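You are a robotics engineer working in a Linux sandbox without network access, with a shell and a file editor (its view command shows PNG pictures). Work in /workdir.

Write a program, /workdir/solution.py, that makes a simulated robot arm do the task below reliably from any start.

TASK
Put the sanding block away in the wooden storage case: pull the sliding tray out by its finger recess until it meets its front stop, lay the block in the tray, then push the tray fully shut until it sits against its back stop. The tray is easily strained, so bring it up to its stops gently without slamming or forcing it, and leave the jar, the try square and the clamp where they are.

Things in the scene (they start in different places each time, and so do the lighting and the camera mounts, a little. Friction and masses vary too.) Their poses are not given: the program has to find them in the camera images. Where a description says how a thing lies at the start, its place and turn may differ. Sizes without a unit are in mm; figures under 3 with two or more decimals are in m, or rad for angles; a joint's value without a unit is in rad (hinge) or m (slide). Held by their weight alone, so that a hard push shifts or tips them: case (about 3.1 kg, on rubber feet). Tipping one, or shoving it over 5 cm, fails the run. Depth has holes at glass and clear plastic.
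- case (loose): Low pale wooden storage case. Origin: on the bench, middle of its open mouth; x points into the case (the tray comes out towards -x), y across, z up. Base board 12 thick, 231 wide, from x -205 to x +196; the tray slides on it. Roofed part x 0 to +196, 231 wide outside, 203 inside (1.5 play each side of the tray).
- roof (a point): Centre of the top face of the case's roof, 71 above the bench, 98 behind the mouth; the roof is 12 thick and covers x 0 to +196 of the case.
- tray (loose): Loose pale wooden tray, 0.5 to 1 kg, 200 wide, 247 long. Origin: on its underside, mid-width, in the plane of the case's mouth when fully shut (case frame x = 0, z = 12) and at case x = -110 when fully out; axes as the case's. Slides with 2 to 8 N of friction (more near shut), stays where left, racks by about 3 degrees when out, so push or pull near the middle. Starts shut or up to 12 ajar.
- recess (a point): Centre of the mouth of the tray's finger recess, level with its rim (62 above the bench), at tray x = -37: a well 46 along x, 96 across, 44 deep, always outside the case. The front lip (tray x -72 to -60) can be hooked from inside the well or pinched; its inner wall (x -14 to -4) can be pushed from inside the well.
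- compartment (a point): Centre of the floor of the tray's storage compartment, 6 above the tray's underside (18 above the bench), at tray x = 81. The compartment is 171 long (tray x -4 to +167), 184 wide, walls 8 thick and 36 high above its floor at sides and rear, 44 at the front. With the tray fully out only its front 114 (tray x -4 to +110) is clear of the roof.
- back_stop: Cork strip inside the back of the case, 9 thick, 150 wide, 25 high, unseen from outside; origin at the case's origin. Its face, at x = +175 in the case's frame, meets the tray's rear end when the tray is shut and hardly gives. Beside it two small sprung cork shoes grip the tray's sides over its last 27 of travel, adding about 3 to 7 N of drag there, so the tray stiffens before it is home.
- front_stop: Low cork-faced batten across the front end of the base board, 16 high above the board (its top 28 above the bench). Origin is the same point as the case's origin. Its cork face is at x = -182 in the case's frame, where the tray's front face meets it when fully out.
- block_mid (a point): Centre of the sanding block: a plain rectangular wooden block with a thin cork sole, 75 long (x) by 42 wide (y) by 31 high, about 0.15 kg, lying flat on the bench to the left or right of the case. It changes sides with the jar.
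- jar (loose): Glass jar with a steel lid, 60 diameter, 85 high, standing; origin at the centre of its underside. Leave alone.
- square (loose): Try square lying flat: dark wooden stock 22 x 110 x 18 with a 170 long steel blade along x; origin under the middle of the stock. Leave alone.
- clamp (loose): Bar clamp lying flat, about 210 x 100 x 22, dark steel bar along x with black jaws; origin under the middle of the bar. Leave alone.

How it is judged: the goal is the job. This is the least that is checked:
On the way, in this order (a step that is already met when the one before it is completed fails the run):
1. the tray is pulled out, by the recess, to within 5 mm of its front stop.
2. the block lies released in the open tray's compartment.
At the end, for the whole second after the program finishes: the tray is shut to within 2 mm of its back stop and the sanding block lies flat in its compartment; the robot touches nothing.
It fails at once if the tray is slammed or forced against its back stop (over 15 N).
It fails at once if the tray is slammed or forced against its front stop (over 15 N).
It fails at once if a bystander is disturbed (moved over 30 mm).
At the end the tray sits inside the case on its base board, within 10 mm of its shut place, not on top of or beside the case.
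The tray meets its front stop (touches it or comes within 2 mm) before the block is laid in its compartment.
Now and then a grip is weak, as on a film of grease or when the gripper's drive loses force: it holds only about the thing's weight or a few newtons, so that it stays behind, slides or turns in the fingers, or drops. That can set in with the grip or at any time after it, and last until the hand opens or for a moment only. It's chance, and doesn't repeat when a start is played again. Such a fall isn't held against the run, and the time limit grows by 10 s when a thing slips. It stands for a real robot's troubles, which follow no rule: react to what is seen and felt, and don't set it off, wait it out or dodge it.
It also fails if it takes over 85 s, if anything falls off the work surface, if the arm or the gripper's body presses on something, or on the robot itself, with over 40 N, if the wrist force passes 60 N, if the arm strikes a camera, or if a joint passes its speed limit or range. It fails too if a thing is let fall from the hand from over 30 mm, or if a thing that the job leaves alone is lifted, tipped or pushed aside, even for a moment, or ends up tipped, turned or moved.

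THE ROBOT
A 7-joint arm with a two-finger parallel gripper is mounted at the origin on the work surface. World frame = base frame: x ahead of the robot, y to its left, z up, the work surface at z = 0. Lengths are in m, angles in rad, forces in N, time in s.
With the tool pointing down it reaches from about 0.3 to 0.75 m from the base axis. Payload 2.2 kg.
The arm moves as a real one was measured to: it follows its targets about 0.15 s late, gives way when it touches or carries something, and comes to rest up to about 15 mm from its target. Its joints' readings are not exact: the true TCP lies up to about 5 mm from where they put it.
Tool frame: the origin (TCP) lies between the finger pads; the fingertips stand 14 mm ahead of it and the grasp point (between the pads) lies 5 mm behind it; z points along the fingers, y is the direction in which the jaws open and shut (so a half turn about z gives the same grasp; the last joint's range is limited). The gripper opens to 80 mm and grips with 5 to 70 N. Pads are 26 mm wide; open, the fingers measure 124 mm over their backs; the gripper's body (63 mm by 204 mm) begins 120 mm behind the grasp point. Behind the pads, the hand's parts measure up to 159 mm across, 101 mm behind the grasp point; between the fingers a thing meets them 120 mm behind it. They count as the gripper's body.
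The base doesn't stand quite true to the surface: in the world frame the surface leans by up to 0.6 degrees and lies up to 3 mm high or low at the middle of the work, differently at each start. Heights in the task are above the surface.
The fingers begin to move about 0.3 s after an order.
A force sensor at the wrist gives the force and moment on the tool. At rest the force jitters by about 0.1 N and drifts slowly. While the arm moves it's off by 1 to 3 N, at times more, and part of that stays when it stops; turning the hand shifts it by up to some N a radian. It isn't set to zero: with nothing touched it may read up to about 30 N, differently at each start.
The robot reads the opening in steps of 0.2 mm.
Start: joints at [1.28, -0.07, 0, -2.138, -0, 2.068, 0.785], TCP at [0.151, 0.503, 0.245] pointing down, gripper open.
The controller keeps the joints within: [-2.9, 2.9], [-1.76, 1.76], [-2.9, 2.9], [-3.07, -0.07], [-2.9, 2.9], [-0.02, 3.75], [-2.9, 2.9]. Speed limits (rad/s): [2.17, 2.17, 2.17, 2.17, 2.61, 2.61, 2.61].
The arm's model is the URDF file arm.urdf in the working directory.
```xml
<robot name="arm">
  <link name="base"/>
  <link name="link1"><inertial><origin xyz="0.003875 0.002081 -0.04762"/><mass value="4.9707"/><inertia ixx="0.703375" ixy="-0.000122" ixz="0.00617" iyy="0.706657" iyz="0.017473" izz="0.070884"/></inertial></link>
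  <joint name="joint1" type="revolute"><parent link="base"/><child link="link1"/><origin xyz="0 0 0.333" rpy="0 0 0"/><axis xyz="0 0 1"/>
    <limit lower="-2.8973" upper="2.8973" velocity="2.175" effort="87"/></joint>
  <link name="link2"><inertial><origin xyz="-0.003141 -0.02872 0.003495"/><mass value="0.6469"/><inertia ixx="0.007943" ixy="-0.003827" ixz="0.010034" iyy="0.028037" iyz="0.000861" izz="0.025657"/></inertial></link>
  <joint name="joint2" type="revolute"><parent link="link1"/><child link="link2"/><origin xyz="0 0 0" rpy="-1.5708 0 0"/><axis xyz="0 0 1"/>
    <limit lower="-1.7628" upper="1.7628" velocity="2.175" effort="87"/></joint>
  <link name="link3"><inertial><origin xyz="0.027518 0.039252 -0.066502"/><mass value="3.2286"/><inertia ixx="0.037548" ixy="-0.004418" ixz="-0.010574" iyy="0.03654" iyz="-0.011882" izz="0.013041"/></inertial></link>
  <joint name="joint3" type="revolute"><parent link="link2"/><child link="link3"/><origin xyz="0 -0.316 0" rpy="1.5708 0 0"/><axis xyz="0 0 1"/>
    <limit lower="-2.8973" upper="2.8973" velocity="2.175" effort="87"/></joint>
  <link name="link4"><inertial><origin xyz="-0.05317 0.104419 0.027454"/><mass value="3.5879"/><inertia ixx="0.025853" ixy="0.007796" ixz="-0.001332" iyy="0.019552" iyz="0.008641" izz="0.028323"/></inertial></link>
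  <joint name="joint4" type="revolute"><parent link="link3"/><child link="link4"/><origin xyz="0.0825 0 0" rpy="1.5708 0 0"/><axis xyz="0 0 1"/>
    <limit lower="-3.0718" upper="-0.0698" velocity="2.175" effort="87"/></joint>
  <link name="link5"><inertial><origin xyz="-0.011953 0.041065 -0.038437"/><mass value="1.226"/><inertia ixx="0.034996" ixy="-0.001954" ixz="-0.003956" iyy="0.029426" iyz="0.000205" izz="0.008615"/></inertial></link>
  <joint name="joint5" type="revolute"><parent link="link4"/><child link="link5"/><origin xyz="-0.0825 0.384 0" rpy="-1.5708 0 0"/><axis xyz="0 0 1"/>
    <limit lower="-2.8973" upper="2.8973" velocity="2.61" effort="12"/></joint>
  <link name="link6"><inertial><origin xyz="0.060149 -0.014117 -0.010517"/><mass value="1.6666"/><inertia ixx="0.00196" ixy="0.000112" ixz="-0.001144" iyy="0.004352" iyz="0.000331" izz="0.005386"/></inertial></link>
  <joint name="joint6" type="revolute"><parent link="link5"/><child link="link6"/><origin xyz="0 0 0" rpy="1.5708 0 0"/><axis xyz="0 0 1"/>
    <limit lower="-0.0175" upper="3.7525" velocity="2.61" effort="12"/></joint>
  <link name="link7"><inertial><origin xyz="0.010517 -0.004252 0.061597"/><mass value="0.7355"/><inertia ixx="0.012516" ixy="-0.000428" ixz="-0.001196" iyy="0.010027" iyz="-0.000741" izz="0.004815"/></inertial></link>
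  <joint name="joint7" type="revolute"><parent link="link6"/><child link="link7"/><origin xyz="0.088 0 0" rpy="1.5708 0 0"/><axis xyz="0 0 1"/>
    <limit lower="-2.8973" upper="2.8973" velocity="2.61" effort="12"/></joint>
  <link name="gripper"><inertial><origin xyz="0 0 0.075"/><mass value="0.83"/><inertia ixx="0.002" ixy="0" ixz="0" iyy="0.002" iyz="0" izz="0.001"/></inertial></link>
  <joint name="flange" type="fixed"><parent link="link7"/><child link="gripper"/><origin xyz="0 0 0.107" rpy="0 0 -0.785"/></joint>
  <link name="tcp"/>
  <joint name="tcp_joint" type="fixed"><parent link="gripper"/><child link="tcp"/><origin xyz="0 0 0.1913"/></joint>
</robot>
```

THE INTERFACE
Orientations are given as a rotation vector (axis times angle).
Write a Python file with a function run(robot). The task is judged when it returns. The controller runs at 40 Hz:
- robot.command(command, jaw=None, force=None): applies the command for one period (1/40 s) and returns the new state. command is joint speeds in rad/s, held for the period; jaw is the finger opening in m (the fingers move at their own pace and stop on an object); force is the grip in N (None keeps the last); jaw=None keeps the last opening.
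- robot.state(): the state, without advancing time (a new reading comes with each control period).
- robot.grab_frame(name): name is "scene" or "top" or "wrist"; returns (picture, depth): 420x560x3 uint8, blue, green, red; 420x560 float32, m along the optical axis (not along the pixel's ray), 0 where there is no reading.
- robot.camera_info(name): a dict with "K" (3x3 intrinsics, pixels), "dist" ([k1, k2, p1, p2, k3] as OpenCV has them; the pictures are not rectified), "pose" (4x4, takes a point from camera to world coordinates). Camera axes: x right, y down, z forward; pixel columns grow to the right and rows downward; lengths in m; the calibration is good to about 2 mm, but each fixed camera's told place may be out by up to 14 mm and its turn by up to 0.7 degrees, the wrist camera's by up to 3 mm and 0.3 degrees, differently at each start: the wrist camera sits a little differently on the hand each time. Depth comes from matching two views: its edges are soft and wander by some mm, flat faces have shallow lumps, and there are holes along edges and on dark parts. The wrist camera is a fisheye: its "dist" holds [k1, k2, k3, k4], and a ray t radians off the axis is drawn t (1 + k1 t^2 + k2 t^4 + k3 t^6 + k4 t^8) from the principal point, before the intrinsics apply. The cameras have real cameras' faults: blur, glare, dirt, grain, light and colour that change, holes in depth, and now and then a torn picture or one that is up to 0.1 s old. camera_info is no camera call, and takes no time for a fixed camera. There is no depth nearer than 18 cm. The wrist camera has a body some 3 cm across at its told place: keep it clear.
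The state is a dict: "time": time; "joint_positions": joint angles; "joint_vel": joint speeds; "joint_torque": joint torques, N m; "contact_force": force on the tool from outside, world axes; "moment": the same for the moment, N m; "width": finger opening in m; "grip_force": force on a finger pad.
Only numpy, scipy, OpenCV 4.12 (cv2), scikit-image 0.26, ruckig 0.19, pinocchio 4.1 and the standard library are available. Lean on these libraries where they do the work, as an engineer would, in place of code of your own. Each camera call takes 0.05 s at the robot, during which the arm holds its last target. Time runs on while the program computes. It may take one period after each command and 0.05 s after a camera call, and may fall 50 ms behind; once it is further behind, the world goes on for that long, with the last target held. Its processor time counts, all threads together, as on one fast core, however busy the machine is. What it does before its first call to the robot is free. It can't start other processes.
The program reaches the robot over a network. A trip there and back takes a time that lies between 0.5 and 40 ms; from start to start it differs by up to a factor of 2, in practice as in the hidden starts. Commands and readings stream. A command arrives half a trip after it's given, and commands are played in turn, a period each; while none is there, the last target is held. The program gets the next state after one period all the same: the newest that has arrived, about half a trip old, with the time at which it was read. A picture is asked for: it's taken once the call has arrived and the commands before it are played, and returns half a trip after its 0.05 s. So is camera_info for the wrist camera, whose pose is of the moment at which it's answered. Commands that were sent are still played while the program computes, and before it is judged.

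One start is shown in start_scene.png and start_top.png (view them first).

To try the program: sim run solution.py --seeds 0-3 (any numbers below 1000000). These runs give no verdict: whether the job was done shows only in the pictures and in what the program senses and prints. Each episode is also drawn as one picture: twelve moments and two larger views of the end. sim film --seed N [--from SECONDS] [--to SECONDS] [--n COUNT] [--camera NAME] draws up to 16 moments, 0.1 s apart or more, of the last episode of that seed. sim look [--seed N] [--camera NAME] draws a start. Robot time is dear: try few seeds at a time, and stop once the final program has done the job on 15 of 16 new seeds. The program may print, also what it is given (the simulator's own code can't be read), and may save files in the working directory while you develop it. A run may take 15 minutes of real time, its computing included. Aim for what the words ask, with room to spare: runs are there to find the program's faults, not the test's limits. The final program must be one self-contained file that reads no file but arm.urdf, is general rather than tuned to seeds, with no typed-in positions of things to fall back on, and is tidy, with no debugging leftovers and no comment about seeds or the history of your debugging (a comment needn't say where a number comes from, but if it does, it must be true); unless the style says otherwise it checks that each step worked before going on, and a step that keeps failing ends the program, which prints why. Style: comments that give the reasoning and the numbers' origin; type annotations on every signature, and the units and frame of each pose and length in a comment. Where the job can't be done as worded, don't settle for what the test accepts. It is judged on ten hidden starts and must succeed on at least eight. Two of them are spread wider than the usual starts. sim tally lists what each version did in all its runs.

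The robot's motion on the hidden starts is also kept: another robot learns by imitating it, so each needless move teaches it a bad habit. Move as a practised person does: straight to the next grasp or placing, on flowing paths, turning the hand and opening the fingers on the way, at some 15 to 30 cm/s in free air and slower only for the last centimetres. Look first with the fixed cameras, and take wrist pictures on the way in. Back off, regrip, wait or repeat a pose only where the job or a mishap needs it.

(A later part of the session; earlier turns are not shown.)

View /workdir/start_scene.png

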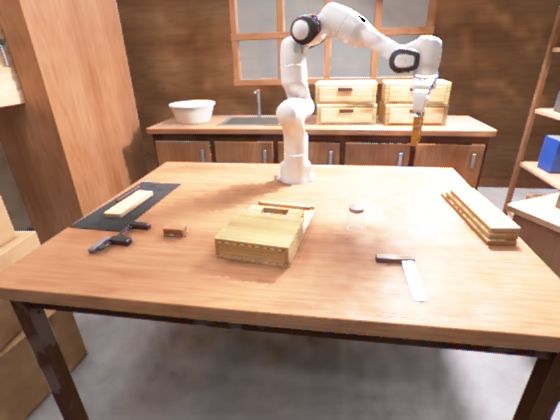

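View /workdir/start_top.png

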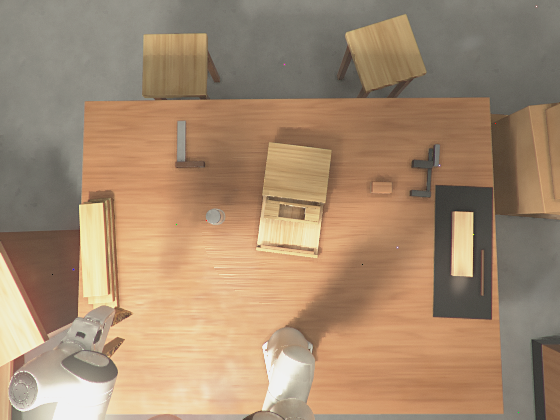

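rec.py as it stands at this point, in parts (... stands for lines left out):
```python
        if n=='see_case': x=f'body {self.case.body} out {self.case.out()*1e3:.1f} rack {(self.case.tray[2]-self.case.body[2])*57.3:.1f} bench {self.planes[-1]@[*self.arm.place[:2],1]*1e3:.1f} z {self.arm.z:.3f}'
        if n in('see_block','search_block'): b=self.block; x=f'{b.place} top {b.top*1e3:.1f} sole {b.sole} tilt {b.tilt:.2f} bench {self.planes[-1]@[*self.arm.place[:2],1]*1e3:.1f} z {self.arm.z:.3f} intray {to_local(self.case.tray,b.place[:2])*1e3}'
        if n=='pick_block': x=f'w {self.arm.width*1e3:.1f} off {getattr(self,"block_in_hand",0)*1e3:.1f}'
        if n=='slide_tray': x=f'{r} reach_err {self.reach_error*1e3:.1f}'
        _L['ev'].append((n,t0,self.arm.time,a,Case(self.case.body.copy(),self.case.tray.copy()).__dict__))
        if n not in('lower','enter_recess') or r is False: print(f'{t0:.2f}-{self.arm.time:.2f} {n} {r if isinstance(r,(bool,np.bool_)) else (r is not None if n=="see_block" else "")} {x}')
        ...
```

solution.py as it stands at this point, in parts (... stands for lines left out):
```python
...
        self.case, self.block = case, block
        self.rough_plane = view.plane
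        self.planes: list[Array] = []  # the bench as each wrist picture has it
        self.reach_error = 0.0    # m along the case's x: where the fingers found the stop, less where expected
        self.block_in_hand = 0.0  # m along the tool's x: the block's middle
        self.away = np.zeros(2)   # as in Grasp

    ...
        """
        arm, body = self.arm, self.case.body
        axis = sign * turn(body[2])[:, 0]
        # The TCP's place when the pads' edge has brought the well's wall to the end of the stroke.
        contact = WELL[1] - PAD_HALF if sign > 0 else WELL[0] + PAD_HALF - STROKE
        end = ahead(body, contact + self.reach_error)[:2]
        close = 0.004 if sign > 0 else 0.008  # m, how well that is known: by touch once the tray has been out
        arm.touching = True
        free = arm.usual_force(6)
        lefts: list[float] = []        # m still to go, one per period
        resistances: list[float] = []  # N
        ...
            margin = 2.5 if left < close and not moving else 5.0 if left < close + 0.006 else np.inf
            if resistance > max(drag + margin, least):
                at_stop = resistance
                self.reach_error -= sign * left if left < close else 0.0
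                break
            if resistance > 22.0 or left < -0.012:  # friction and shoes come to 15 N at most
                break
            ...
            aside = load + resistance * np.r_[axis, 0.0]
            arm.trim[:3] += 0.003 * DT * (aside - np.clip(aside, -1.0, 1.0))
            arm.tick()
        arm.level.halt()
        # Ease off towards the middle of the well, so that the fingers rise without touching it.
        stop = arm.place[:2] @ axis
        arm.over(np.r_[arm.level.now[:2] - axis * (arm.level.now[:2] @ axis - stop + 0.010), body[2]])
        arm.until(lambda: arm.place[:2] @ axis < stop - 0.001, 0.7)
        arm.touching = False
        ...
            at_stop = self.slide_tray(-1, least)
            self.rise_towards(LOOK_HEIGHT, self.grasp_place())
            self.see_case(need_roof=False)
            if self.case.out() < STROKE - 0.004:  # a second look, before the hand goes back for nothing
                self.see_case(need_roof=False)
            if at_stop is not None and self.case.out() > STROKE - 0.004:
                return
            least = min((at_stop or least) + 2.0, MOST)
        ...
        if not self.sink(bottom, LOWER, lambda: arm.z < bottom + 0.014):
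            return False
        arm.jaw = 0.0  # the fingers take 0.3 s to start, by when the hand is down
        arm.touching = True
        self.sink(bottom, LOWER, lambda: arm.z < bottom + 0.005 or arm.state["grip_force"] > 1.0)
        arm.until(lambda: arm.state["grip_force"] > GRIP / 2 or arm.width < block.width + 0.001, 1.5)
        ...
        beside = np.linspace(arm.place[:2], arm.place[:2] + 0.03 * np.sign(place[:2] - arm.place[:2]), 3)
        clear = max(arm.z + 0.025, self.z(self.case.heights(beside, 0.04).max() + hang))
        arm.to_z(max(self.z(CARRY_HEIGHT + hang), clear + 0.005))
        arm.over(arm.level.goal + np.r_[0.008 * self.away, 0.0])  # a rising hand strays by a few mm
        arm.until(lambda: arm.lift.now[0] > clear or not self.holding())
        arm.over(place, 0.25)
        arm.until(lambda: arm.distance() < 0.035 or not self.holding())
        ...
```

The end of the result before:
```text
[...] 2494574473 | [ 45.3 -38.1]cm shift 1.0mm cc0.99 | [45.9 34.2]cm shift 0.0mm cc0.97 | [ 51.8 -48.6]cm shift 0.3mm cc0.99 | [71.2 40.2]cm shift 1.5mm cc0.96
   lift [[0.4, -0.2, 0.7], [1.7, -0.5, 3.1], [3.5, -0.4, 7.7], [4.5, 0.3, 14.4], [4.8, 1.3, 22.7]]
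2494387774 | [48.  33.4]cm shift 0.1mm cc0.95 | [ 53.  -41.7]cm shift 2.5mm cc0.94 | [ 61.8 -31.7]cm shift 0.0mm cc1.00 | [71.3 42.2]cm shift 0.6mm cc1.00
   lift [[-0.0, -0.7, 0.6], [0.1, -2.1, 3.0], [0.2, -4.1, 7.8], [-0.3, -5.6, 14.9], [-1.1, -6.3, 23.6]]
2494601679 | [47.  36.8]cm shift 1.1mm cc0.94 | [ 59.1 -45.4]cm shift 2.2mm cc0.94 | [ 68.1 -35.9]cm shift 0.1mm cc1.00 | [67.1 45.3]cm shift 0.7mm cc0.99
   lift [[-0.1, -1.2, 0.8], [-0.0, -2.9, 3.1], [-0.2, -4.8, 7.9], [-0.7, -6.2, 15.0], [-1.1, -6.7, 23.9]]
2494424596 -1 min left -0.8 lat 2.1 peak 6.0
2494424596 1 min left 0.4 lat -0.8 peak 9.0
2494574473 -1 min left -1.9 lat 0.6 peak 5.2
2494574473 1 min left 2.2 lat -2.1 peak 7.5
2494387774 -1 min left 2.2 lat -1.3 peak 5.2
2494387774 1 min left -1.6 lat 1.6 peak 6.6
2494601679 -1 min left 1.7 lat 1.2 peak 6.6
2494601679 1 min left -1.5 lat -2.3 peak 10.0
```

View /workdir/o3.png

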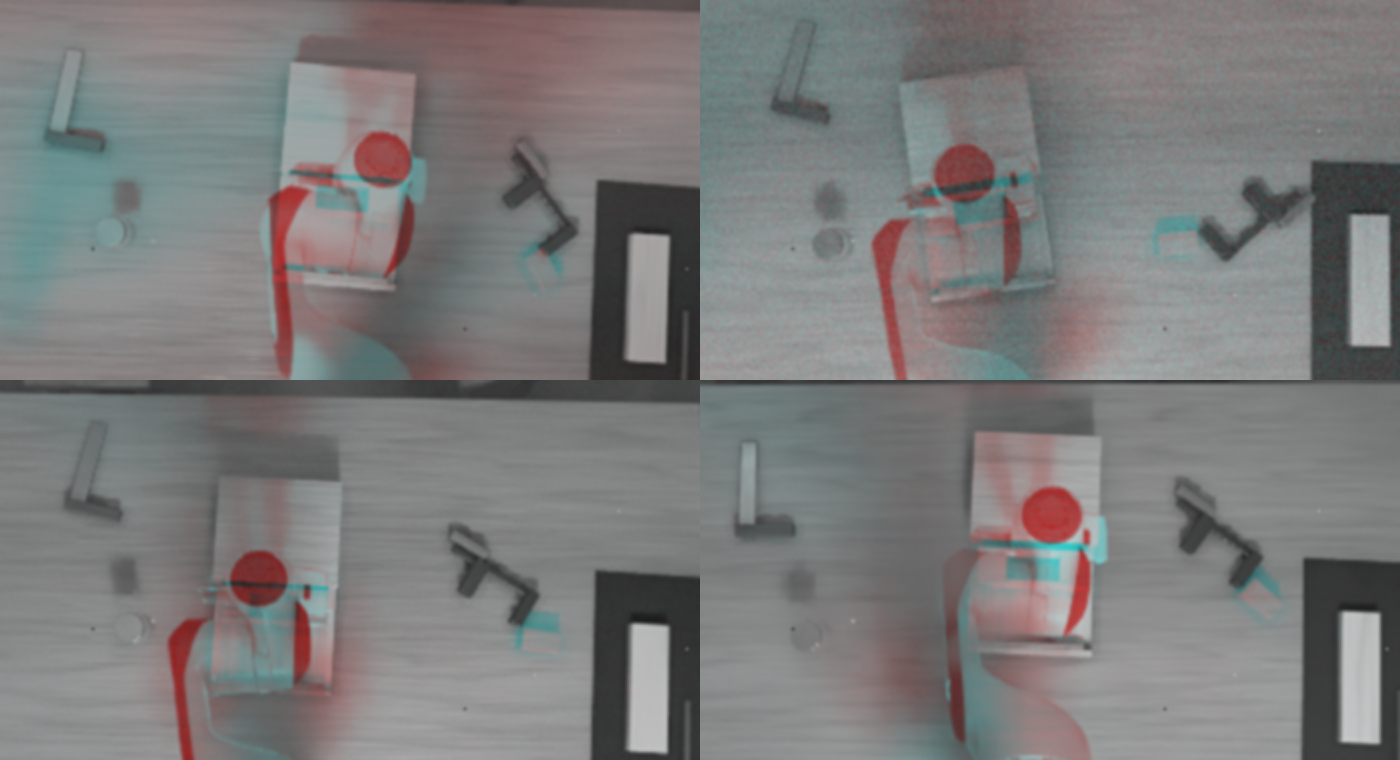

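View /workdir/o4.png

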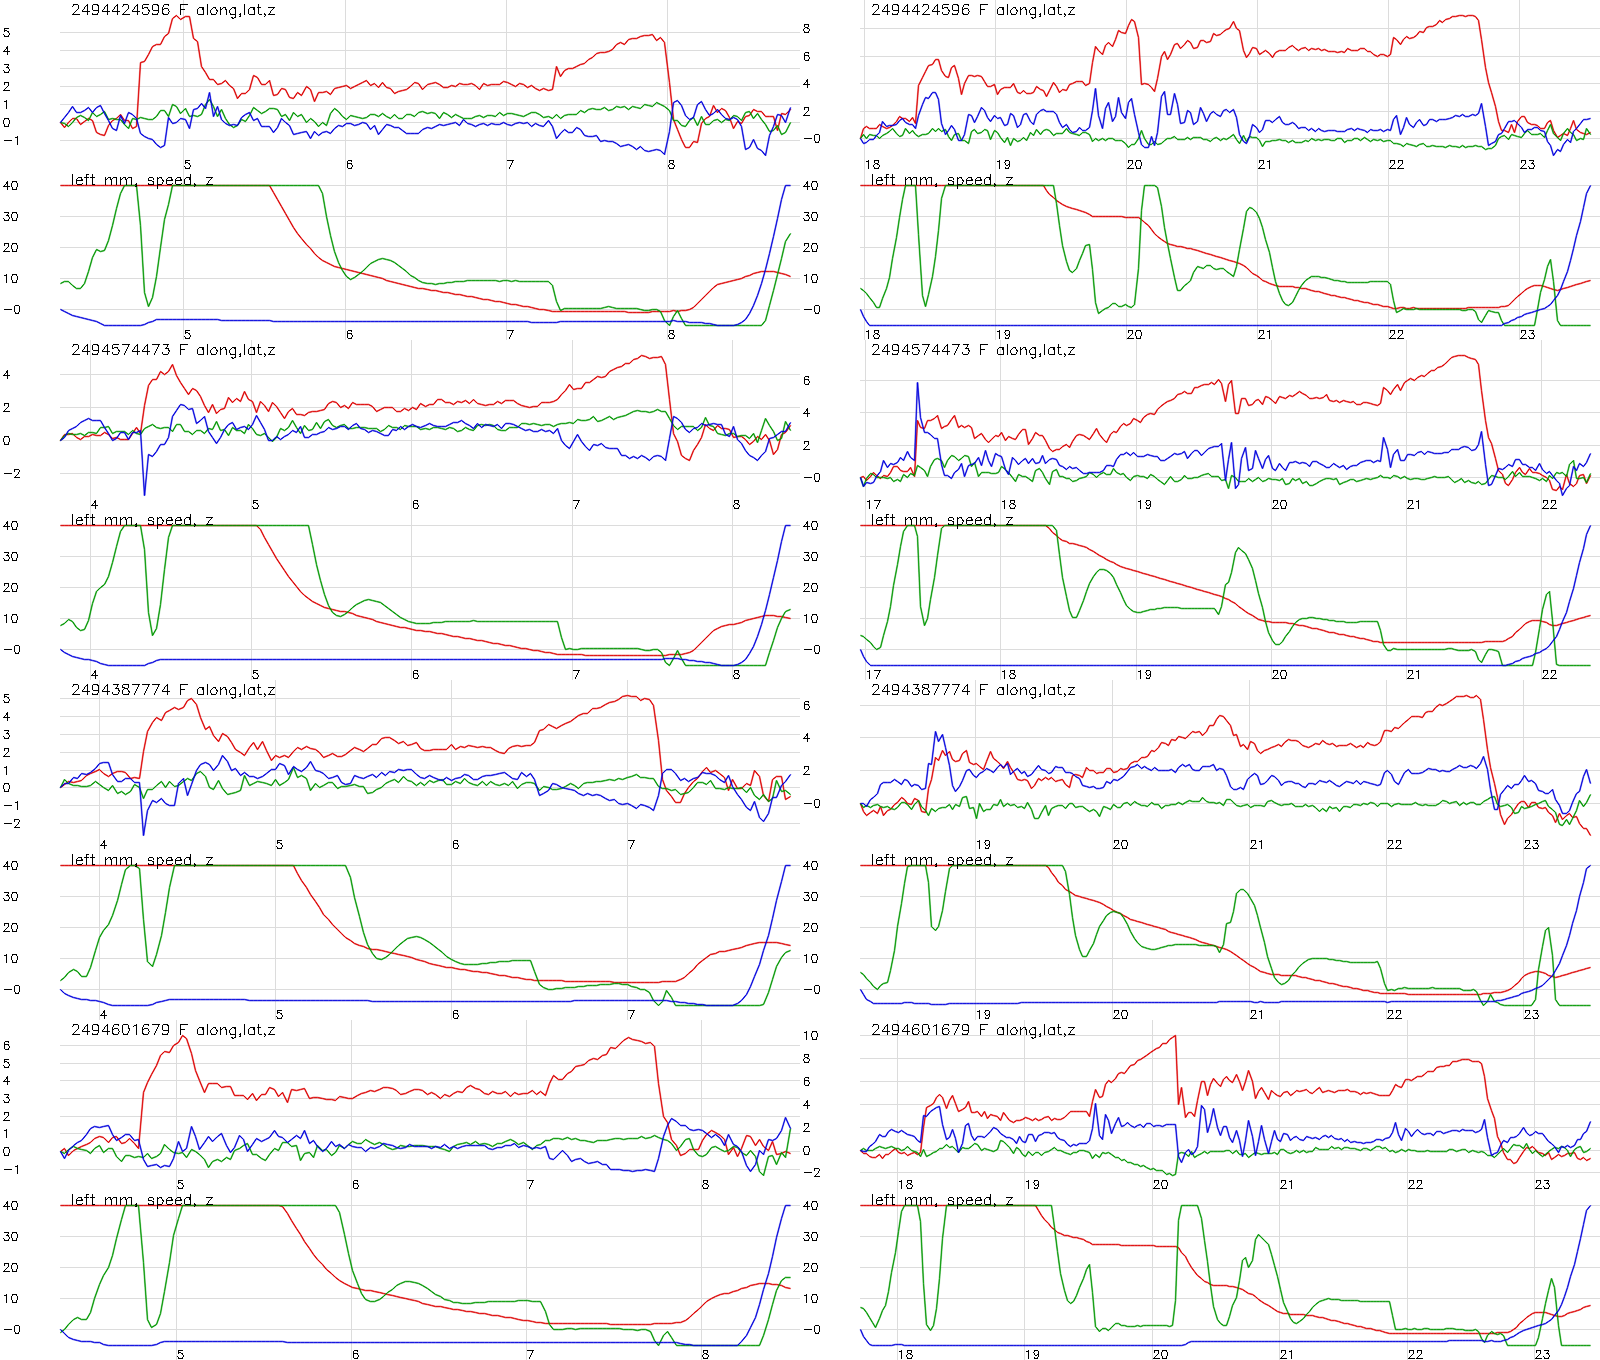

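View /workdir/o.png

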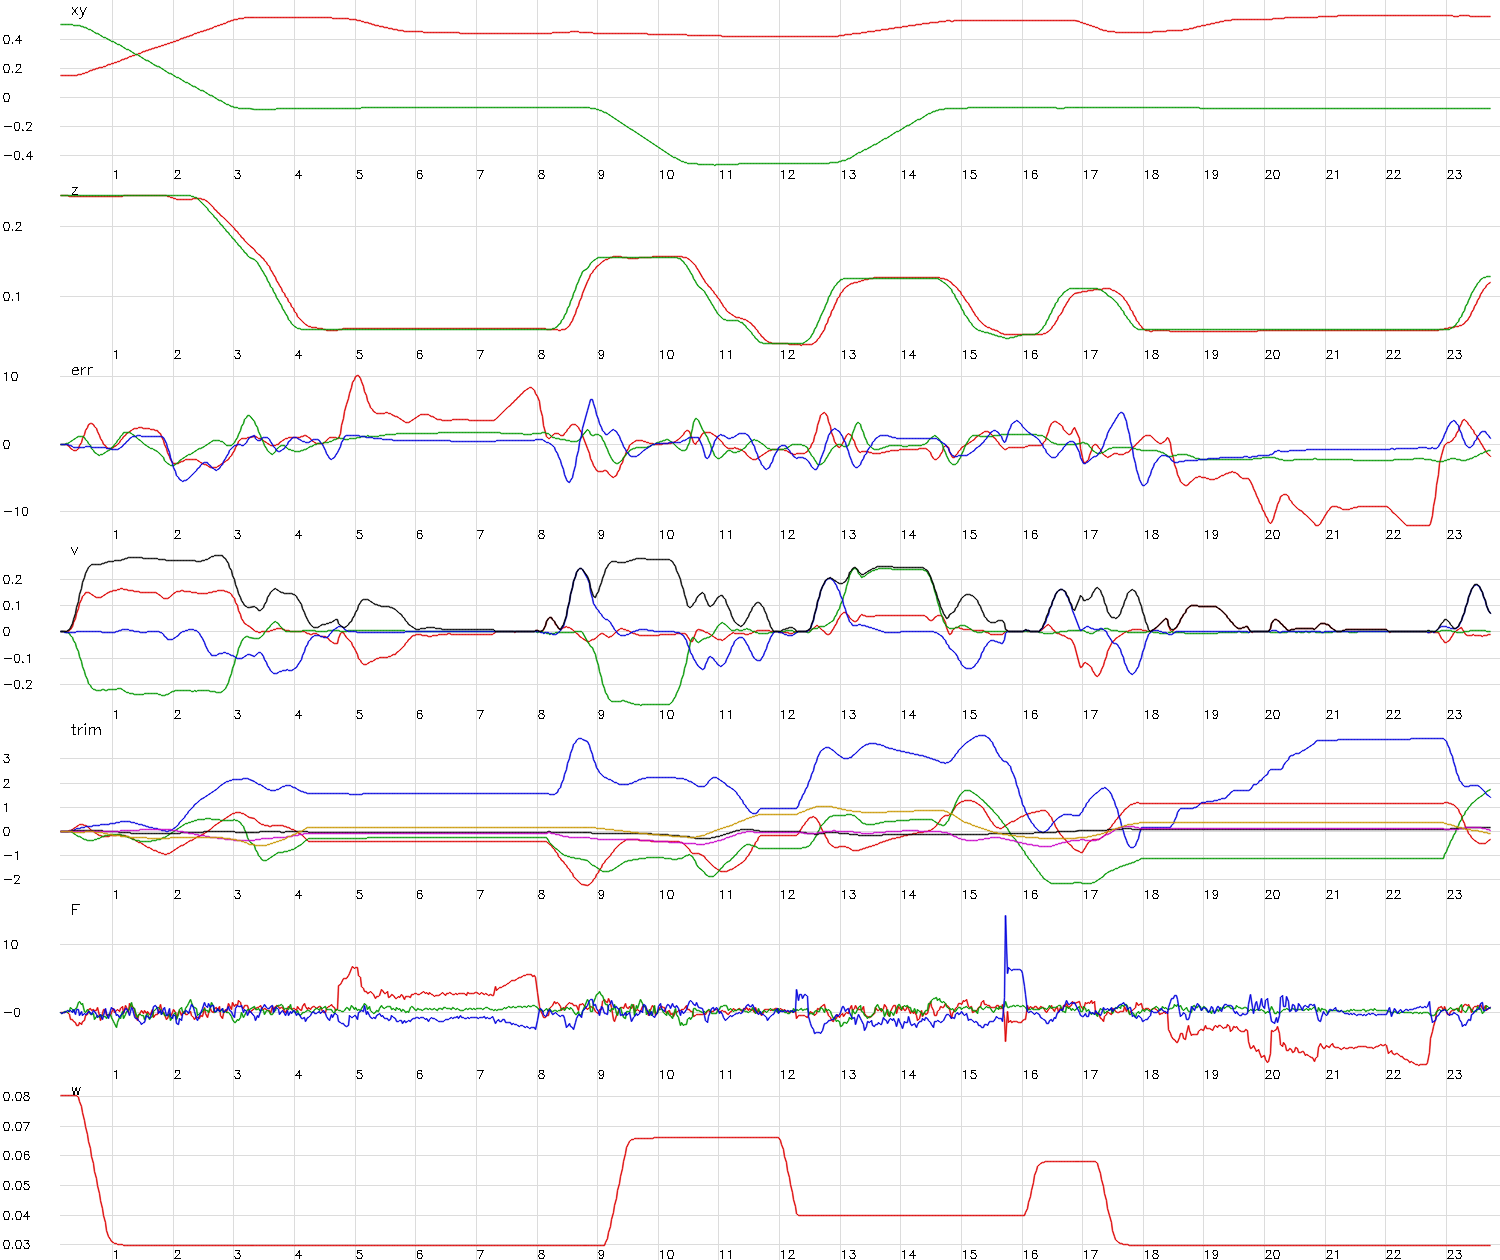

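```bash
cd /workdir; python3 - <<'E'
s=open('solution.py').read()
def rep(a,b):
    global s
    assert s.count(a)==1,(s.count(a),a)
    s=s.replace(a,b)
rep("        arm.over(arm.level.goal + np.r_[0.008 * self.away, 0.0])  # a rising hand strays by a few mm\n",
"""        if self.away.any():  # lean away from the neighbour, and against the 5 mm that a rising hand strays outward
            lean = 0.008 * self.away - 0.005 * arm.place[:2] / np.linalg.norm(arm.place[:2])
            arm.over(arm.level.goal + np.r_[lean, 0.0])
""")
rep("        self.reach_error = 0.0    # m along the case's x: where the fingers found the stop, less where expected\n","        self.pulled_to = np.zeros(2)   # m, world xy of the TCP when the tray met its front stop\n")
a=s.index("        # The TCP's place when the pads' edge"); b=s.index("        arm.touching = True\n        free")
s=s[:a]+'''        # Where the TCP will be at the stop (m, world xy), and how well that is known (m): by sight for
        # the pull, and for the push by touch, one stroke and the pads' play in the well from the front stop.
        if sign < 0:
            end, close = ahead(body, WELL[0] + PAD_HALF - STROKE)[:2], 0.008
        else:
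            end, close = self.pulled_to + (STROKE + WELL[1] - WELL[0] - 2 * PAD_HALF) * axis, 0.004
'''+s[b:]
rep("                self.reach_error -= sign * left if left < close else 0.0\n","")
rep("        arm.level.halt()\n        # Ease","        arm.level.halt()\n        if sign < 0:\n            self.pulled_to = arm.place[:2]\n        # Ease")
rep('''            if self.case.out() < STROKE - 0.004:  # a second look, before the hand goes back for nothing
                self.see_case(need_roof=False)
''','''            if self.case.out() < STROKE - 0.004:  # before pulling harder, look again with the roof in view too
                self.arm.over(ahead(self.case.tray, LAY_X))
                self.arm.until(self.arm.arrived)
                self.see_case()
''')
open('solution.py','w').write(s)
r=open('rec.py').read().replace(" reach_err {self.reach_error*1e3:.1f}","")
open('rec.py','w').write(r)
E
cat > fz.py <<'E'
from solution import *
rng=np.random.default_rng(0);bad=0
for trial in range(1500):
    P=Profile(np.array([.4,0,0.]),[.8,.8,4.5]);Z=Profile(np.array([.2]),[.8])
    try:
        for k in range(25):
            u=rng.random();sc=rng.choice([1e-9,1e-5,.003,.02,.3])
            if u<.7:
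                g=(P.now if rng.random()<.5 else P.goal)+rng.normal(size=3)*[sc,sc,sc*3*rng.integers(2)];w=abs(g[:2]-P.now[:2])+1e-6;P.goto(g,np.r_[rng.choice([.28,.25,.06])*np.maximum(w/np.linalg.norm(w),.35),1.5])
            elif u<.9: P.cruise(np.r_[rng.normal(size=2)*.03,0])
            else: P.halt()
            Z.goto(Z.now+rng.normal(size=1)*sc,np.array([rng.choice([.28,.16,.025])]),rng.choice([0,0,-.025]))
            for _ in range(rng.integers(1,40)): P.advance();Z.advance()
    except Exception as e: bad+=1;err=str(e)[:300]
print(bad,bad and err)
E
python3 fz.py; cat solution.py; awk 'length>120' solution.py
```

```text
0 0
"""Put the sanding block away in the sliding tray of the storage case.

The top camera gives rough places and wrist pictures on the way in refine them.
The tray is hooked and pushed from inside its recess, so no grip can slip on it,
and both of its stops are found by feel.

Units: m, rad, s, N. A "place" is [x, y, yaw] in the world frame. A "height" is
measured up from the bench, a "z" is a world coordinate.
"""
from collections import deque
from dataclasses import dataclass
from typing import Any, Callable

import cv2
import numpy as np
import pinocchio as pin
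from ruckig import ControlInterface, InputParameter, OutputParameter, Ruckig
from scipy import ndimage

Array = np.ndarray
Box = tuple[float, float, float, float]  # x0, x1, half width in y, height of the top; m

DT = 1 / 40  # s, control period

# Shapes from the task sheet, in m, as boxes seen from above. Case frame:
BASE_BOARD: Box = (-0.205, 0.196, 0.1155, 0.012)
BATTEN: Box = (-0.205, -0.182, 0.1155, 0.028)
ROOF: Box = (0.0, 0.196, 0.1155, 0.071)
# Tray frame:
TRAY_BODY: Box = (-0.072, 0.175, 0.100, 0.054)
TRAY_FRONT: Box = (-0.072, -0.004, 0.100, 0.062)
COMPARTMENT: Box = (-0.004, 0.167, 0.092, 0.018)
WELL: Box = (-0.060, -0.014, 0.048, 0.018)
WELL_X = -0.037   # m, tray frame: middle of the recess
LAY_X = 0.053     # m, tray frame: middle of the 114 mm that come clear of the roof
STROKE = 0.110    # m, from the back stop to the front stop
SHOES = 0.027     # m before the back stop, where the cork shoes take hold
BLOCK_LENGTH, BLOCK_WIDTH, BLOCK_HEIGHT = 0.075, 0.042, 0.031  # m
CLAMP_HEIGHT = 0.022  # m

# The hand, in m.
TIP = 0.014         # fingertips ahead of the TCP
PAD_HALF = 0.013    # half the pads' width
HOOK_JAW = 0.030    # two spread fingers hold the tray square, and fit the 96 mm well
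PICK_JAW = 0.066    # 12 mm to spare on each side of the block
RELEASE_JAW = 0.058
WIDEST_JAW = 0.080
GRIP = 30.0         # N, some twenty times the block's weight

# TCP heights above the bench, in m.
HOOK_HEIGHT = 0.032 + TIP     # tips 30 mm down the well, 14 mm off its floor
GRASP_RISE = 0.008 + TIP      # tips 8 mm above the block's sole
CLEAR_HEIGHT = ROOF[3] + 0.012 + TIP   # empty fingers pass over the case
LOOK_HEIGHT = 0.15            # the wrist camera sees the recess and the roof's edges
SEARCH_HEIGHT = 0.25          # it sees some 50 by 40 cm of bench
CARRY_HEIGHT = ROOF[3] + 0.022  # of the block's underside: it may sag in the fingers and still clear the case

# Speeds, in m/s.
FAST, LOWER = 0.28, 0.16  # in free air: across, and down towards things
SLIDE = 0.10              # with the tray in mid-stroke
TOUCH = 0.025             # setting the block down
CREEP = 0.009             # meeting a stop; in trials the jolt at this speed was 1 to 2 N

MOST = 14.0  # N: a repeated push or pull stays under the stops' 15 N even if none of it goes into drag
TRIES = 3


class Failure(Exception):
    """A step that cannot be completed; the message says why."""


# ---------------------------------------------------------------- geometry

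def wrap(angle: float, period: float = 2 * np.pi) -> float:
    """The angle (rad) brought to within half a period of zero."""
    return (angle + period / 2) % period - period / 2


def turn(yaw: float) -> Array:
    """The 2x2 rotation by yaw (rad)."""
    return np.array([[np.cos(yaw), -np.sin(yaw)], [np.sin(yaw), np.cos(yaw)]])


def to_world(place: Array, xy: Array) -> Array:
    """Points (..., 2), m, from the frame at place to the world frame."""
    return xy @ turn(place[2]).T + place[:2]


def to_local(place: Array, xy: Array) -> Array:
    """Points (..., 2), m, from the world frame to the frame at place."""
    return (xy - place[:2]) @ turn(place[2])


def ahead(place: Array, distance: float) -> Array:
    """The place that lies distance (m) along this one's x axis."""
    return np.r_[to_world(place, np.array([distance, 0.0])), place[2]]


def lattice(x0: float, x1: float, y0: float, y1: float, step: float) -> Array:
    """A grid of points (nx, ny, 2), m, in the frame of its bounds."""
    return np.stack(np.meshgrid(np.arange(x0, x1, step), np.arange(y0, y1, step), indexing="ij"), -1)


def inside(box: Box, xy: Array, margin: float = 0.0) -> Array:
    """Which points (m, the box's frame) lie over the box grown by margin (m)."""
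    x, y = xy[..., 0], xy[..., 1]
    return (x > box[0] - margin) & (x < box[1] + margin) & (abs(y) < box[2] + margin)


@dataclass
class Case:
    """Where the case and its tray are."""
    body: Array   # place of the case's origin
    tray: Array   # place of the tray's origin

    def out(self) -> float:
        """How far the tray is pulled out, m."""
        return -float(to_local(self.body, self.tray[:2])[0])

    def heights(self, xy: Array, margin: float = 0.0) -> Array:
        """Height (m) of the case's upper surface at world points, walls thickened by margin (m)."""
        body, tray = to_local(self.body, xy), to_local(self.tray, xy)
        height = np.zeros(xy.shape[:-1])
        for box, points, grow in ((BASE_BOARD, body, margin), (BATTEN, body, margin),
                                  (TRAY_BODY, tray, margin), (TRAY_FRONT, tray, margin),
                                  (COMPARTMENT, tray, -margin), (WELL, tray, -margin),
                                  (ROOF, body, margin)):
            height[inside(box, points, grow)] = box[3]
        return height


@dataclass
class Block:
    """The sanding block as one picture shows it."""
    place: Array  # its middle, x along its length
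    top: float    # m, height of the middle of its upper face
    tilt: float   # rad, of its upper face
    sole: int = 0  # after a fall on to its side: +1 or -1, the side of its y axis that has the cork

    @property
    def width(self) -> float:
        """Its size across, seen from above, m."""
        return BLOCK_HEIGHT if self.sole else BLOCK_WIDTH


@dataclass
class Grasp:
    """How to take the block."""
    offset: Array  # m, of the TCP in the block's frame
    jaw: float     # m, opening on the way down
    away: Array    # world xy unit vector from a close neighbour, or zero if there is none


# -------------------------------------------------------------- perception

class View:
    """One colour and depth picture, with heights taken from the bench plane seen in it."""

    def __init__(self, frame: tuple[Array, Array], lens: dict[str, Any], pose: Array, noise: float) -> None:
        """pose: 4x4, camera to world, m. noise: scatter of the depth on flat faces, m."""
        self.colour, self.depth = frame
        self.matrix, self.dist, self.pose = np.asarray(lens["K"]), np.asarray(lens["dist"]), pose
        self.noise = noise
        self.plane = np.zeros(3)  # bench z = plane . [x, y, 1], world frame
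        # The bench is sampled around the spot at which the camera looks.
        distance = -pose[2, 3] / pose[2, 2]
        span = min(0.45, 0.9 * distance)
        grid = (lattice(-span, span, -span, span, span / 30) + pose[:2, 3] + distance * pose[:2, 2]).reshape(-1, 2)
        xy, z = self.probe(grid, 0.0)
        near = abs(z) < 0.05
        self.bench_colour = np.zeros(3)
        if near.sum() > 100:  # otherwise the picture is spoilt, and nothing will be found in it
            rows, z = np.c_[xy[near], np.ones(near.sum())], z[near]
            # Everything stands on the bench, so the fit starts from the low points.
            level = abs(z - np.percentile(z, 20)) < 0.004 + 3 * noise
            for _ in range(4):
                self.plane = np.linalg.lstsq(rows[level], z[level], rcond=None)[0]
                level = abs(rows @ self.plane - z) < 3 * noise
            self.bench_colour = np.median(self.colours(grid[near][level], 0.0), axis=0)

    def bench(self, xy: Array) -> Array:
        """World z (m) of the bench under world points (m)."""
        return xy @ self.plane[:2] + self.plane[2]

    def _project(self, xy: Array, height: float) -> tuple[Array, Array, Array, Array, Array]:
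        """Row, column, in-picture flag, world ray (m) and optical depth (m) of world points at a height."""
        ray = np.concatenate([xy, self.bench(xy)[..., None] + height], -1) - self.pose[:3, 3]
        seen = ray @ self.pose[:3, :3]
        depth = np.maximum(seen[..., 2], 1e-3)
        x, y = seen[..., 0] / depth, seen[..., 1] / depth
        r2 = x * x + y * y + 1e-12
        if len(self.dist) == 4:
            angle = np.arctan(np.sqrt(r2))
            scale = angle * np.polyval([*self.dist[::-1], 1.0], angle * angle) / np.sqrt(r2)
        else:  # the tangential terms come to less than a pixel
            scale = np.polyval([self.dist[4], self.dist[1], self.dist[0], 1.0], np.minimum(r2, 1.5))
        col = np.rint(self.matrix[0, 0] * x * scale + self.matrix[0, 2]).astype(int)
        row = np.rint(self.matrix[1, 1] * y * scale + self.matrix[1, 2]).astype(int)
        shown = (col >= 0) & (col < self.depth.shape[1]) & (row >= 0) & (row < self.depth.shape[0])
        return row * shown, col * shown, shown, ray, depth

    def probe(self, xy: Array, height: float) -> tuple[Array, Array]:
        """What the sight lines through world points (m) at a height (m) hit.

        Returns world xy and height, m; NaN where there is no reading.
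        """
        row, col, shown, ray, depth = self._project(xy, height)
        reading = self.depth[row, col]
        hit = self.pose[:3, 3] + ray * np.where(shown & (reading > 0), reading / depth, np.nan)[..., None]
        return hit[..., :2], hit[..., 2] - self.bench(hit[..., :2])

    def colours(self, xy: Array, height: float) -> Array:
        """Blue, green and red at world points (m) at a height (m)."""
        return cv2.blur(self.colour, (3, 3))[self._project(xy, height)[:2]].astype(float)

    def grey(self, xy: Array, height: float) -> Array:
        """Which world points (m) at a height (m) are darker and far less red than the bench: not wood."""
        colour = self.colours(xy, height)
        warmth, bench_warmth = ((c[..., 2] - c[..., 0]) / (c[..., 2] + c[..., 0] + 20)
                                for c in (colour, self.bench_colour))
        return (warmth < 0.55 * bench_warmth) & (colour[..., 2] < 0.9 * self.bench_colour[2])


def without_fingers(frame: tuple[Array, Array]) -> tuple[Array, Array]:
    """A wrist picture without the fringe of false depths around the fingers, which are nearer than 0.2 m."""
    colour, depth = frame
    fingers = cv2.morphologyEx((depth < 0.2).astype(np.uint8), cv2.MORPH_OPEN, np.ones((11, 11), np.uint8))
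    return colour, np.where(cv2.dilate(fingers, np.ones((15, 15), np.uint8)), 0.0, depth)


def outline(box: Box, hole: bool = False, spacing: float = 0.005) -> tuple[Array, Array]:
    """Points (m, the box's frame) along its edges, and the directions in which the face falls away."""
    x0, x1, half, _ = box
    xs = np.arange(x0 + 0.006, x1 - 0.005, spacing)
    ys = np.arange(-half + 0.006, half - 0.005, spacing)
    sides = [(np.c_[xs, np.full(len(xs), s * half)], (0, s)) for s in (-1, 1)]
    sides += [(np.c_[np.full(len(ys), x), ys], (s, 0)) for x, s in ((x0, -1), (x1, 1))]
    normals = np.vstack([np.tile(normal, (len(points), 1)) for points, normal in sides])
    return np.vstack([points for points, _ in sides]), normals * (-1.0 if hole else 1.0)


def fit_face(view: View, guess: Array, edges: tuple[Array, Array], height: float,
             reaches: tuple[float, ...]) -> Array | None:
    """The place of a level face at a height (m), from where the depth falls away along its edges.

    Each pass searches its reach (m) to both sides of the expected edges. None if they don't fit.
    """
    points, normals = edges
    place = guess.copy()
    for reach in reaches:
        steps = np.linspace(-reach, reach, 25)
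        across = to_world(place, points[:, None] + steps[:, None] * normals[:, None])
        rise = view.probe(across, height)[1] - height
        on, off = abs(rise) < 0.005, rise <= -0.005  # anything higher hides the edge
        # Holes gather on the edge itself, so it lies midway between the two counts.
        shift = (on.sum(1) - off.sum(1)) * (steps[1] - steps[0]) / 2
        clear = on[:, :3].any(1) & off[:, -3:].any(1) & ((on | off).mean(1) > 0.6)
        rows = np.c_[normals, points[:, 0] * normals[:, 1] - points[:, 1] * normals[:, 0]][clear]
        shift = shift[clear]
        if min(abs(rows[:, 0]).sum(), abs(rows[:, 1]).sum()) < 5:
            return None
        weight = np.ones(len(shift))
        for _ in range(4):
            step = np.linalg.lstsq(rows * weight[:, None], shift * weight, rcond=None)[0]
            miss = rows @ step - shift
            weight = 1 / np.sqrt(1 + (miss / (reach / 3)) ** 2)
        place = np.r_[to_world(place, step[:2]), place[2] + step[2]]
    return place if np.percentile(abs(miss), 75) < 0.0045 else None


def survey_case(view: View) -> Case | None:
    """The case anywhere within reach, by matching its relief against the top camera's."""
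    step = 0.005
    grid = lattice(0.05, 1.15, -0.65, 0.65, step)
    relief = np.clip(np.nan_to_num(view.probe(grid, 0.06)[1]), 0.0, ROOF[3]).astype(np.float32)
    patch = lattice(-0.25, 0.251, -0.25, 0.251, step)
    best, body = 0.0, np.zeros(3)
    for yaw in np.radians(np.arange(-75, 76, 3)):  # the mouth faces the robot, more or less
        origin = np.array([0.0, 0.0, yaw])
        model = Case(origin, ahead(origin, -0.006)).heights(patch).astype(np.float32)
        _, score, _, (col, row) = cv2.minMaxLoc(cv2.matchTemplate(relief, model, cv2.TM_CCOEFF_NORMED))
        if score > best:
            best, body = score, np.r_[grid[row, col] - patch[0, 0], yaw]
    return Case(body, ahead(body, -0.006)) if best > 0.6 else None


def measure_case(view: View, guess: Case, need_roof: bool = True) -> Case | None:
    """The case and its tray from a wrist picture; the guess may be 35 mm out."""
    body = fit_face(view, guess.body, outline(ROOF), ROOF[3], (0.04, 0.012, 0.006)) if need_roof else guess.body
    if body is None:
        return None
    # The tray has one freedom: slide the top of its front along the case until the heights agree.
    face = lattice(-0.080, 0.004, -0.09, 0.09, 0.004)[:, ::3].reshape(-1, 2)
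    expected = np.where(inside(TRAY_FRONT, face) & ~inside(WELL, face), 1.0, -1.0)
    outs = np.arange(-0.004, STROKE + 0.008, 0.003)
    rise = view.probe(to_world(body, face - outs[:, None, None] * [1.0, 0.0]), TRAY_FRONT[3])[1] - TRAY_FRONT[3]
    agreement = (abs(rise) < 0.005) @ expected - (rise <= -0.005) @ expected
    edges = tuple(np.vstack(pair) for pair in zip(outline(TRAY_FRONT), outline(WELL, hole=True)))
    tray = fit_face(view, ahead(body, -outs[np.argmax(agreement)]), edges, TRAY_FRONT[3], (0.008, 0.006))
    return None if tray is None else Case(body, tray)


def most_block_like(lump: Array, xy: Array, height: Array, step: float) -> Block | None:
    """Of the patches in a mask, the one nearest the block's size.

    The mask's cells are step (m) apart, with world positions xy (m) and heights (m).
< truncated lines 308-661 >
..., passing)
        arm.until(lambda: done() or arm.force[2] - free > 5.5, 3.0)  # N; braking alone reads up to 3.5
        if done():
            return True
        arm.lift.halt()
        arm.to_z(arm.z)
        return False

    def rise_towards(self, height: float, place: Array) -> None:
        """Arc up out of the tray to a TCP height (m) and away to a place; returns once the tray is in depth range."""
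        arm = self.arm
        rim, in_range = self.z(TRAY_FRONT[3] + 0.006 + TIP), self.z(CLEAR_HEIGHT)
        arm.to_z(self.z(height))
        arm.until(lambda: arm.lift.now[0] > rim)
        arm.over(place)
        arm.until(lambda: arm.z > in_range)

    def recess_place(self) -> Array:
        """The hand's place in the middle of the well, with the jaws across the case."""
        return np.r_[ahead(self.case.tray, WELL_X)[:2], self.case.body[2]]

    def grasp_place(self) -> Array:
        """The hand's place over the middle of the block, with the jaws across it."""
        place = self.block.place
        yaw = self.case.body[2] + wrap(place[2] - self.case.body[2], np.pi)
        # Of the two ways round, the hand keeps the one it is already turning to.
        if abs(yaw - self.arm.level.goal[2]) > 0.75 * np.pi:
            yaw -= np.pi * np.sign(yaw - self.arm.level.goal[2])
        # Pointing down, joint 7 stands at 0.785 + bearing - yaw, and ends at 2.9 rad.
        if 0.785 + np.arctan2(place[1], place[0]) - yaw > 2.75:
            yaw += np.pi
        return np.r_[place[:2], yaw]

    def approach_case(self) -> None:
        """Swing in from the start, and measure the case on the way down."""
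        arm, rough = self.arm, self.case
        arm.jaw = HOOK_JAW
        arm.over(self.recess_place())
        arm.until(lambda: arm.distance() < 0.23)
        arm.to_z(self.z(CLEAR_HEIGHT + 0.025), 0.10)
        arm.until(arm.arrived)
        self.see_case()
        # The top camera is out by much the same at the block as at the case.
        self.block.place[:2] += self.case.body[:2] - rough.body[:2]

    def enter_recess(self) -> None:
        """Put the fingers down the middle of the well."""
        arm = self.arm
        arm.jaw = HOOK_JAW
        for _ in range(TRIES):
            arm.over(self.recess_place())
            arm.until(lambda: arm.distance() < 0.045)
            self.line_up(TRAY_FRONT[3] + 0.010 + TIP, 0.007)
            bottom = self.z(HOOK_HEIGHT)
            if self.sink(bottom, LOWER, lambda: arm.z < bottom + 0.005) or arm.z < bottom + 0.010:
                return
            self.rise_towards(LOOK_HEIGHT, self.recess_place())
            self.see_case(need_roof=self.case.out() < STROKE / 2)
        raise Failure("the fingers do not go into the recess")

    def slide_tray(self, sign: int, least: float) -> float | None:
        """Push (sign +1) or pull (-1) the tray from inside the well until it is felt to meet its stop.

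        No resistance under least (N) is taken for the stop. Returns the force at the stop (N), or None.
        """
        arm, body = self.arm, self.case.body
        axis = sign * turn(body[2])[:, 0]
        # Where the TCP will be at the stop (m, world xy), and how well that is known (m): by sight for
        # the pull, and for the push by touch, one stroke and the pads' play in the well from the front stop.
        if sign < 0:
            end, close = ahead(body, WELL[0] + PAD_HALF - STROKE)[:2], 0.008
        else:
            end, close = self.pulled_to + (STROKE + WELL[1] - WELL[0] - 2 * PAD_HALF) * axis, 0.004
        arm.touching = True
        free = arm.usual_force(6)
        lefts: list[float] = []        # m still to go, one per period
        resistances: list[float] = []  # N
        drag, at_stop, deadline = 0.0, None, arm.time + 12.0
        while arm.time < deadline:
            load = arm.force - free
            left, resistance = (end - arm.place[:2]) @ axis, -load[:2] @ axis
            lefts.append(left)
            resistances.append(resistance)
            pace = (lefts[-5:][0] - left) / (4 * DT)
            # Sliding drag is the resistance of a moment ago, for as long as the tray keeps moving.
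            moving = pace > 0.3 * CREEP
            if moving and len(lefts) > 12:
                drag = float(np.median(resistances[-12:-4]))
            # Close to the end a standstill and 2.5 N mark the stop. Further out the cork shoes may catch
            # the tray's corners in the same way, and it takes more to convince.
            margin = 2.5 if left < close and not moving else 5.0 if left < close + 0.006 else np.inf
            if resistance > max(drag + margin, least):
                at_stop = resistance
                break
            if resistance > 22.0 or left < -0.012:  # friction and shoes come to 15 N at most
                break
            # Gentle until the wall is taken up, then brisk, and creeping for the last millimetres.
            speed = min(0.045 if lefts[0] - left < 0.008 else SLIDE, max(CREEP, 2.0 * (left - 0.006)))
            if sign > 0:  # a tray caught by the shoes leaps on by as much as the arm has wound up meanwhile
                speed = min(speed, max(0.022 if moving else 0.016, 2.2 * (left - SHOES)))
            speed -= 0.5 * max(0.0, pace - 1.5 * speed)
            arm.level.cruise(np.r_[speed * axis, 0.0])
            # The pads stick to the wall, so the hand yields up, down and sideways to keep from binding the tray.
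            aside = load + resistance * np.r_[axis, 0.0]
            arm.trim[:3] += 0.003 * DT * (aside - np.clip(aside, -1.0, 1.0))
            arm.tick()
        arm.level.halt()
        if sign < 0:
            self.pulled_to = arm.place[:2]
        # Ease off towards the middle of the well, so that the fingers rise without touching it.
        stop = arm.place[:2] @ axis
        arm.over(np.r_[arm.level.now[:2] - axis * (arm.level.now[:2] @ axis - stop + 0.010), body[2]])
        arm.until(lambda: arm.place[:2] @ axis < stop - 0.001, 0.7)
        arm.touching = False
        return at_stop

    def open_tray(self) -> None:
        """Pull the tray to its front stop and check, on the way to the block, that it is there."""
        least = 0.0
        for _ in range(TRIES):
            self.enter_recess()
            at_stop = self.slide_tray(-1, least)
            self.rise_towards(LOOK_HEIGHT, self.grasp_place())
            self.see_case(need_roof=False)
            if self.case.out() < STROKE - 0.004:  # before pulling harder, look again with the roof in view too
                self.arm.over(ahead(self.case.tray, LAY_X))
                self.arm.until(self.arm.arrived)
                self.see_case()
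            if at_stop is not None and self.case.out() > STROKE - 0.004:
                return
            least = min((at_stop or least) + 2.0, MOST)
        raise Failure(f"the tray is not at its front stop: {1000 * self.case.out():.0f} mm out")

    def search_block(self) -> None:
        """Find a block that has got away: from above where the hand is, then with the top camera."""
        arm = self.arm
        arm.jaw = PICK_JAW
        arm.over(np.r_[arm.place[:2], arm.level.now[2]])
        arm.until(lambda: arm.width < BLOCK_HEIGHT - 0.006 or arm.state["grip_force"] < 1.0, 1.0)  # lift nothing with it
        for height in (LOOK_HEIGHT, SEARCH_HEIGHT):
            arm.to_z(self.z(height))
            arm.until(lambda: arm.z > self.z(height) - 0.01 and arm.width > PICK_JAW - 0.01 and arm.arrived())
            self.block.place[:2] = arm.place[:2]
            if self.see_block(height):  # the camera sees about as far out as the hand is high
                return
        arm.over(ahead(self.case.body, -0.2))  # out of the top camera's way
        arm.until(arm.arrived)
        block = find_block(arm.look_top(), self.case, self.case.body[:2], 0.55)
        if block is None:
            raise Failure("the block is lost")
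        self.block = block

    def holding(self) -> bool:
        """Whether the block, flat or on its side, is between the fingers."""
        return BLOCK_HEIGHT - 0.006 < self.arm.width < BLOCK_WIDTH + 0.008

    def pick_block(self) -> bool:
        """Arc over to the block, measure it on the way down, and grip it."""
        arm = self.arm
        arm.jaw = PICK_JAW
        arm.over(self.grasp_place())
        arm.until(lambda: arm.distance() < 0.07)
        arm.to_z(self.z(self.block.top + 0.055), LOWER)
        arm.until(arm.arrived)
        view = self.see_block(0.09)
        if view is None:
            return False
        block = self.block
        grasp = choose_grasp(view, block)
        arm.jaw, self.away = grasp.jaw, grasp.away
        arm.over(np.r_[to_world(block.place, grasp.offset), self.grasp_place()[2]])
        self.line_up(block.top + 0.010 + TIP, 0.005)
        bottom = self.z(block.top - BLOCK_HEIGHT + GRASP_RISE)
        if not self.sink(bottom, LOWER, lambda: arm.z < bottom + 0.014):
            return False
        arm.jaw = 0.0  # the fingers take 0.3 s to start, by when the hand is down
        arm.touching = True
        self.sink(bottom, LOWER, lambda: arm.z < bottom + 0.005 or arm.state["grip_force"] > 1.0)
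        arm.until(lambda: arm.state["grip_force"] > GRIP / 2 or arm.width < block.width + 0.001, 1.5)
        arm.until(lambda: arm.state["grip_force"] > GRIP / 2, 0.15)
        arm.touching = False
        self.block_in_hand = float(to_local(arm.place, block.place[:2])[0])
        return self.holding()

    def set_down(self, place: Array, floor: float) -> bool:
        """Carry the block to a place and lower it until a floor (height, m) takes its weight.

        False if it is lost on the way or lands on something well above the floor.
        """
        arm = self.arm
        hang = GRASP_RISE + (BLOCK_WIDTH - BLOCK_HEIGHT) * (arm.width < BLOCK_HEIGHT + 0.004)  # m, TCP over underside
        # The arc begins once the block is above the clamp, or above the case if that is close by.
        beside = np.linspace(arm.place[:2], arm.place[:2] + 0.03 * np.sign(place[:2] - arm.place[:2]), 3)
        clear = max(arm.z + 0.025, self.z(self.case.heights(beside, 0.04).max() + hang))
        arm.to_z(max(self.z(CARRY_HEIGHT + hang), clear + 0.005))
        if self.away.any():  # lean away from the neighbour, and against the 5 mm that a rising hand strays outward
            lean = 0.008 * self.away - 0.005 * arm.place[:2] / np.linalg.norm(arm.place[:2])
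            arm.over(arm.level.goal + np.r_[lean, 0.0])
        arm.until(lambda: arm.lift.now[0] > clear or not self.holding())
        arm.over(place, 0.25)
        arm.until(lambda: arm.distance() < 0.035 or not self.holding())
        if not self.holding():
            return False
        rest = self.z(floor + hang)
        self.line_up(ROOF[3] + 0.010 + hang, 0.009)
        if self.sink(rest + 0.003, LOWER, lambda: arm.lift.now[0] < rest + 0.004 or not self.holding(), -TOUCH):
            self.sink(rest - 0.020, TOUCH, lambda: arm.z < rest - 0.006 or not self.holding())
            arm.lift.halt()
            arm.to_z(arm.z)
        # A block that has slid or tilted in the fingers lands early, by less than the lowest wall's 36 mm.
        return self.holding() and arm.z < rest + 0.028

    def release(self) -> None:
        """Let go of the block."""
        arm, held = self.arm, self.arm.width
        arm.jaw = RELEASE_JAW
        arm.until(lambda: arm.width > held + 0.004, 1.5)

    def tip_over(self, side: int) -> None:
        """Topple a released block that stands on its side towards the hand's left (+1) or right (-1).

        One pad sweeps up and across, as the block's face does in tipping, so that it tips rather than slides.
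        It balances at 36 degrees, after a push of 23 mm; the open jaws leave it room to fall.
        """
        arm = self.arm
        arm.jaw = WIDEST_JAW
        arm.until(lambda: arm.width > WIDEST_JAW - 0.008, 1.5)
        sweep, rise = (WIDEST_JAW - BLOCK_HEIGHT) / 2 + 0.035, 0.028
        start = arm.level.goal
        arm.over(np.r_[to_world(start, np.array([0.0, side * sweep])), start[2]], 0.06)
        arm.to_z(arm.z + rise, 0.06 * rise / sweep)
        arm.until(arm.arrived)

    def lay_block(self) -> bool:
        """Take the gripped block to the tray, lengthwise so that the fingers have room; True if it then lies flat."""
        arm, origin = self.arm, self.arm.level.goal.copy()
        side = self.block.sole * round(np.cos(self.block.place[2] - origin[2]))  # of the hand, where the cork is
        spot = np.r_[to_world(self.case.tray, np.array([LAY_X, -0.018 * side])), self.case.body[2]]
        if not self.set_down(ahead(spot, -self.block_in_hand), COMPARTMENT[3]):
            if self.holding():  # it has shifted in the fingers: back to where it lay, for a new grip
                self.set_down(origin, max(0.0, self.block.top - BLOCK_WIDTH))
                self.release()
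            return False
        self.release()
        if side:
            self.tip_over(side)
        self.rise_towards(CLEAR_HEIGHT + 0.008, self.recess_place())
        self.block.place = spot
        return self.see_block(0.09) is not None and lies_in_tray(self.block, self.case)

    def stow_block(self) -> None:
        """Get the block flat into the tray, fetching it again if it slips."""
        for _ in range(TRIES + 1):
            if self.pick_block() and self.lay_block():
                return
            print("the block is not laid yet; looking for it")
            self.search_block()
            if lies_in_tray(self.block, self.case):
                return
        raise Failure("the block cannot be laid flat in the tray")

    def shut_tray(self) -> None:
        """Push the tray to its back stop and check, from just above the well, that it is there."""
        arm, least = self.arm, 0.0
        for _ in range(TRIES):
            self.enter_recess()
            at_stop = self.slide_tray(+1, least)
            arm.to_z(self.z(CLEAR_HEIGHT + 0.025))
            arm.until(lambda: arm.lift.now[0] > arm.lift.goal[0] - 1e-4 and arm.z > self.z(CLEAR_HEIGHT + 0.015))
            self.see_case()
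            if self.case.out() > 0.0015:
                self.see_case()
            if at_stop is not None and self.case.out() < 0.002:
                return
            least = min((at_stop or least) + 2.0, MOST)
        raise Failure(f"the tray is not at its back stop: {1000 * self.case.out():.0f} mm ajar")


def run(robot: Any) -> None:
    """Do the task, or print why it had to be given up."""
    try:
        job = Job(robot)
        job.approach_case()
        job.open_tray()
        job.stow_block()
        job.shut_tray()
        print("done: the block is in the tray and the tray is shut")
    except Failure as failure:
        print(f"stopped: {failure}")
        arm.until(lambda: arm.width < BLOCK_HEIGHT - 0.006 or arm.state["grip_force"] < 1.0, 1.0)  # lift nothing with it
```

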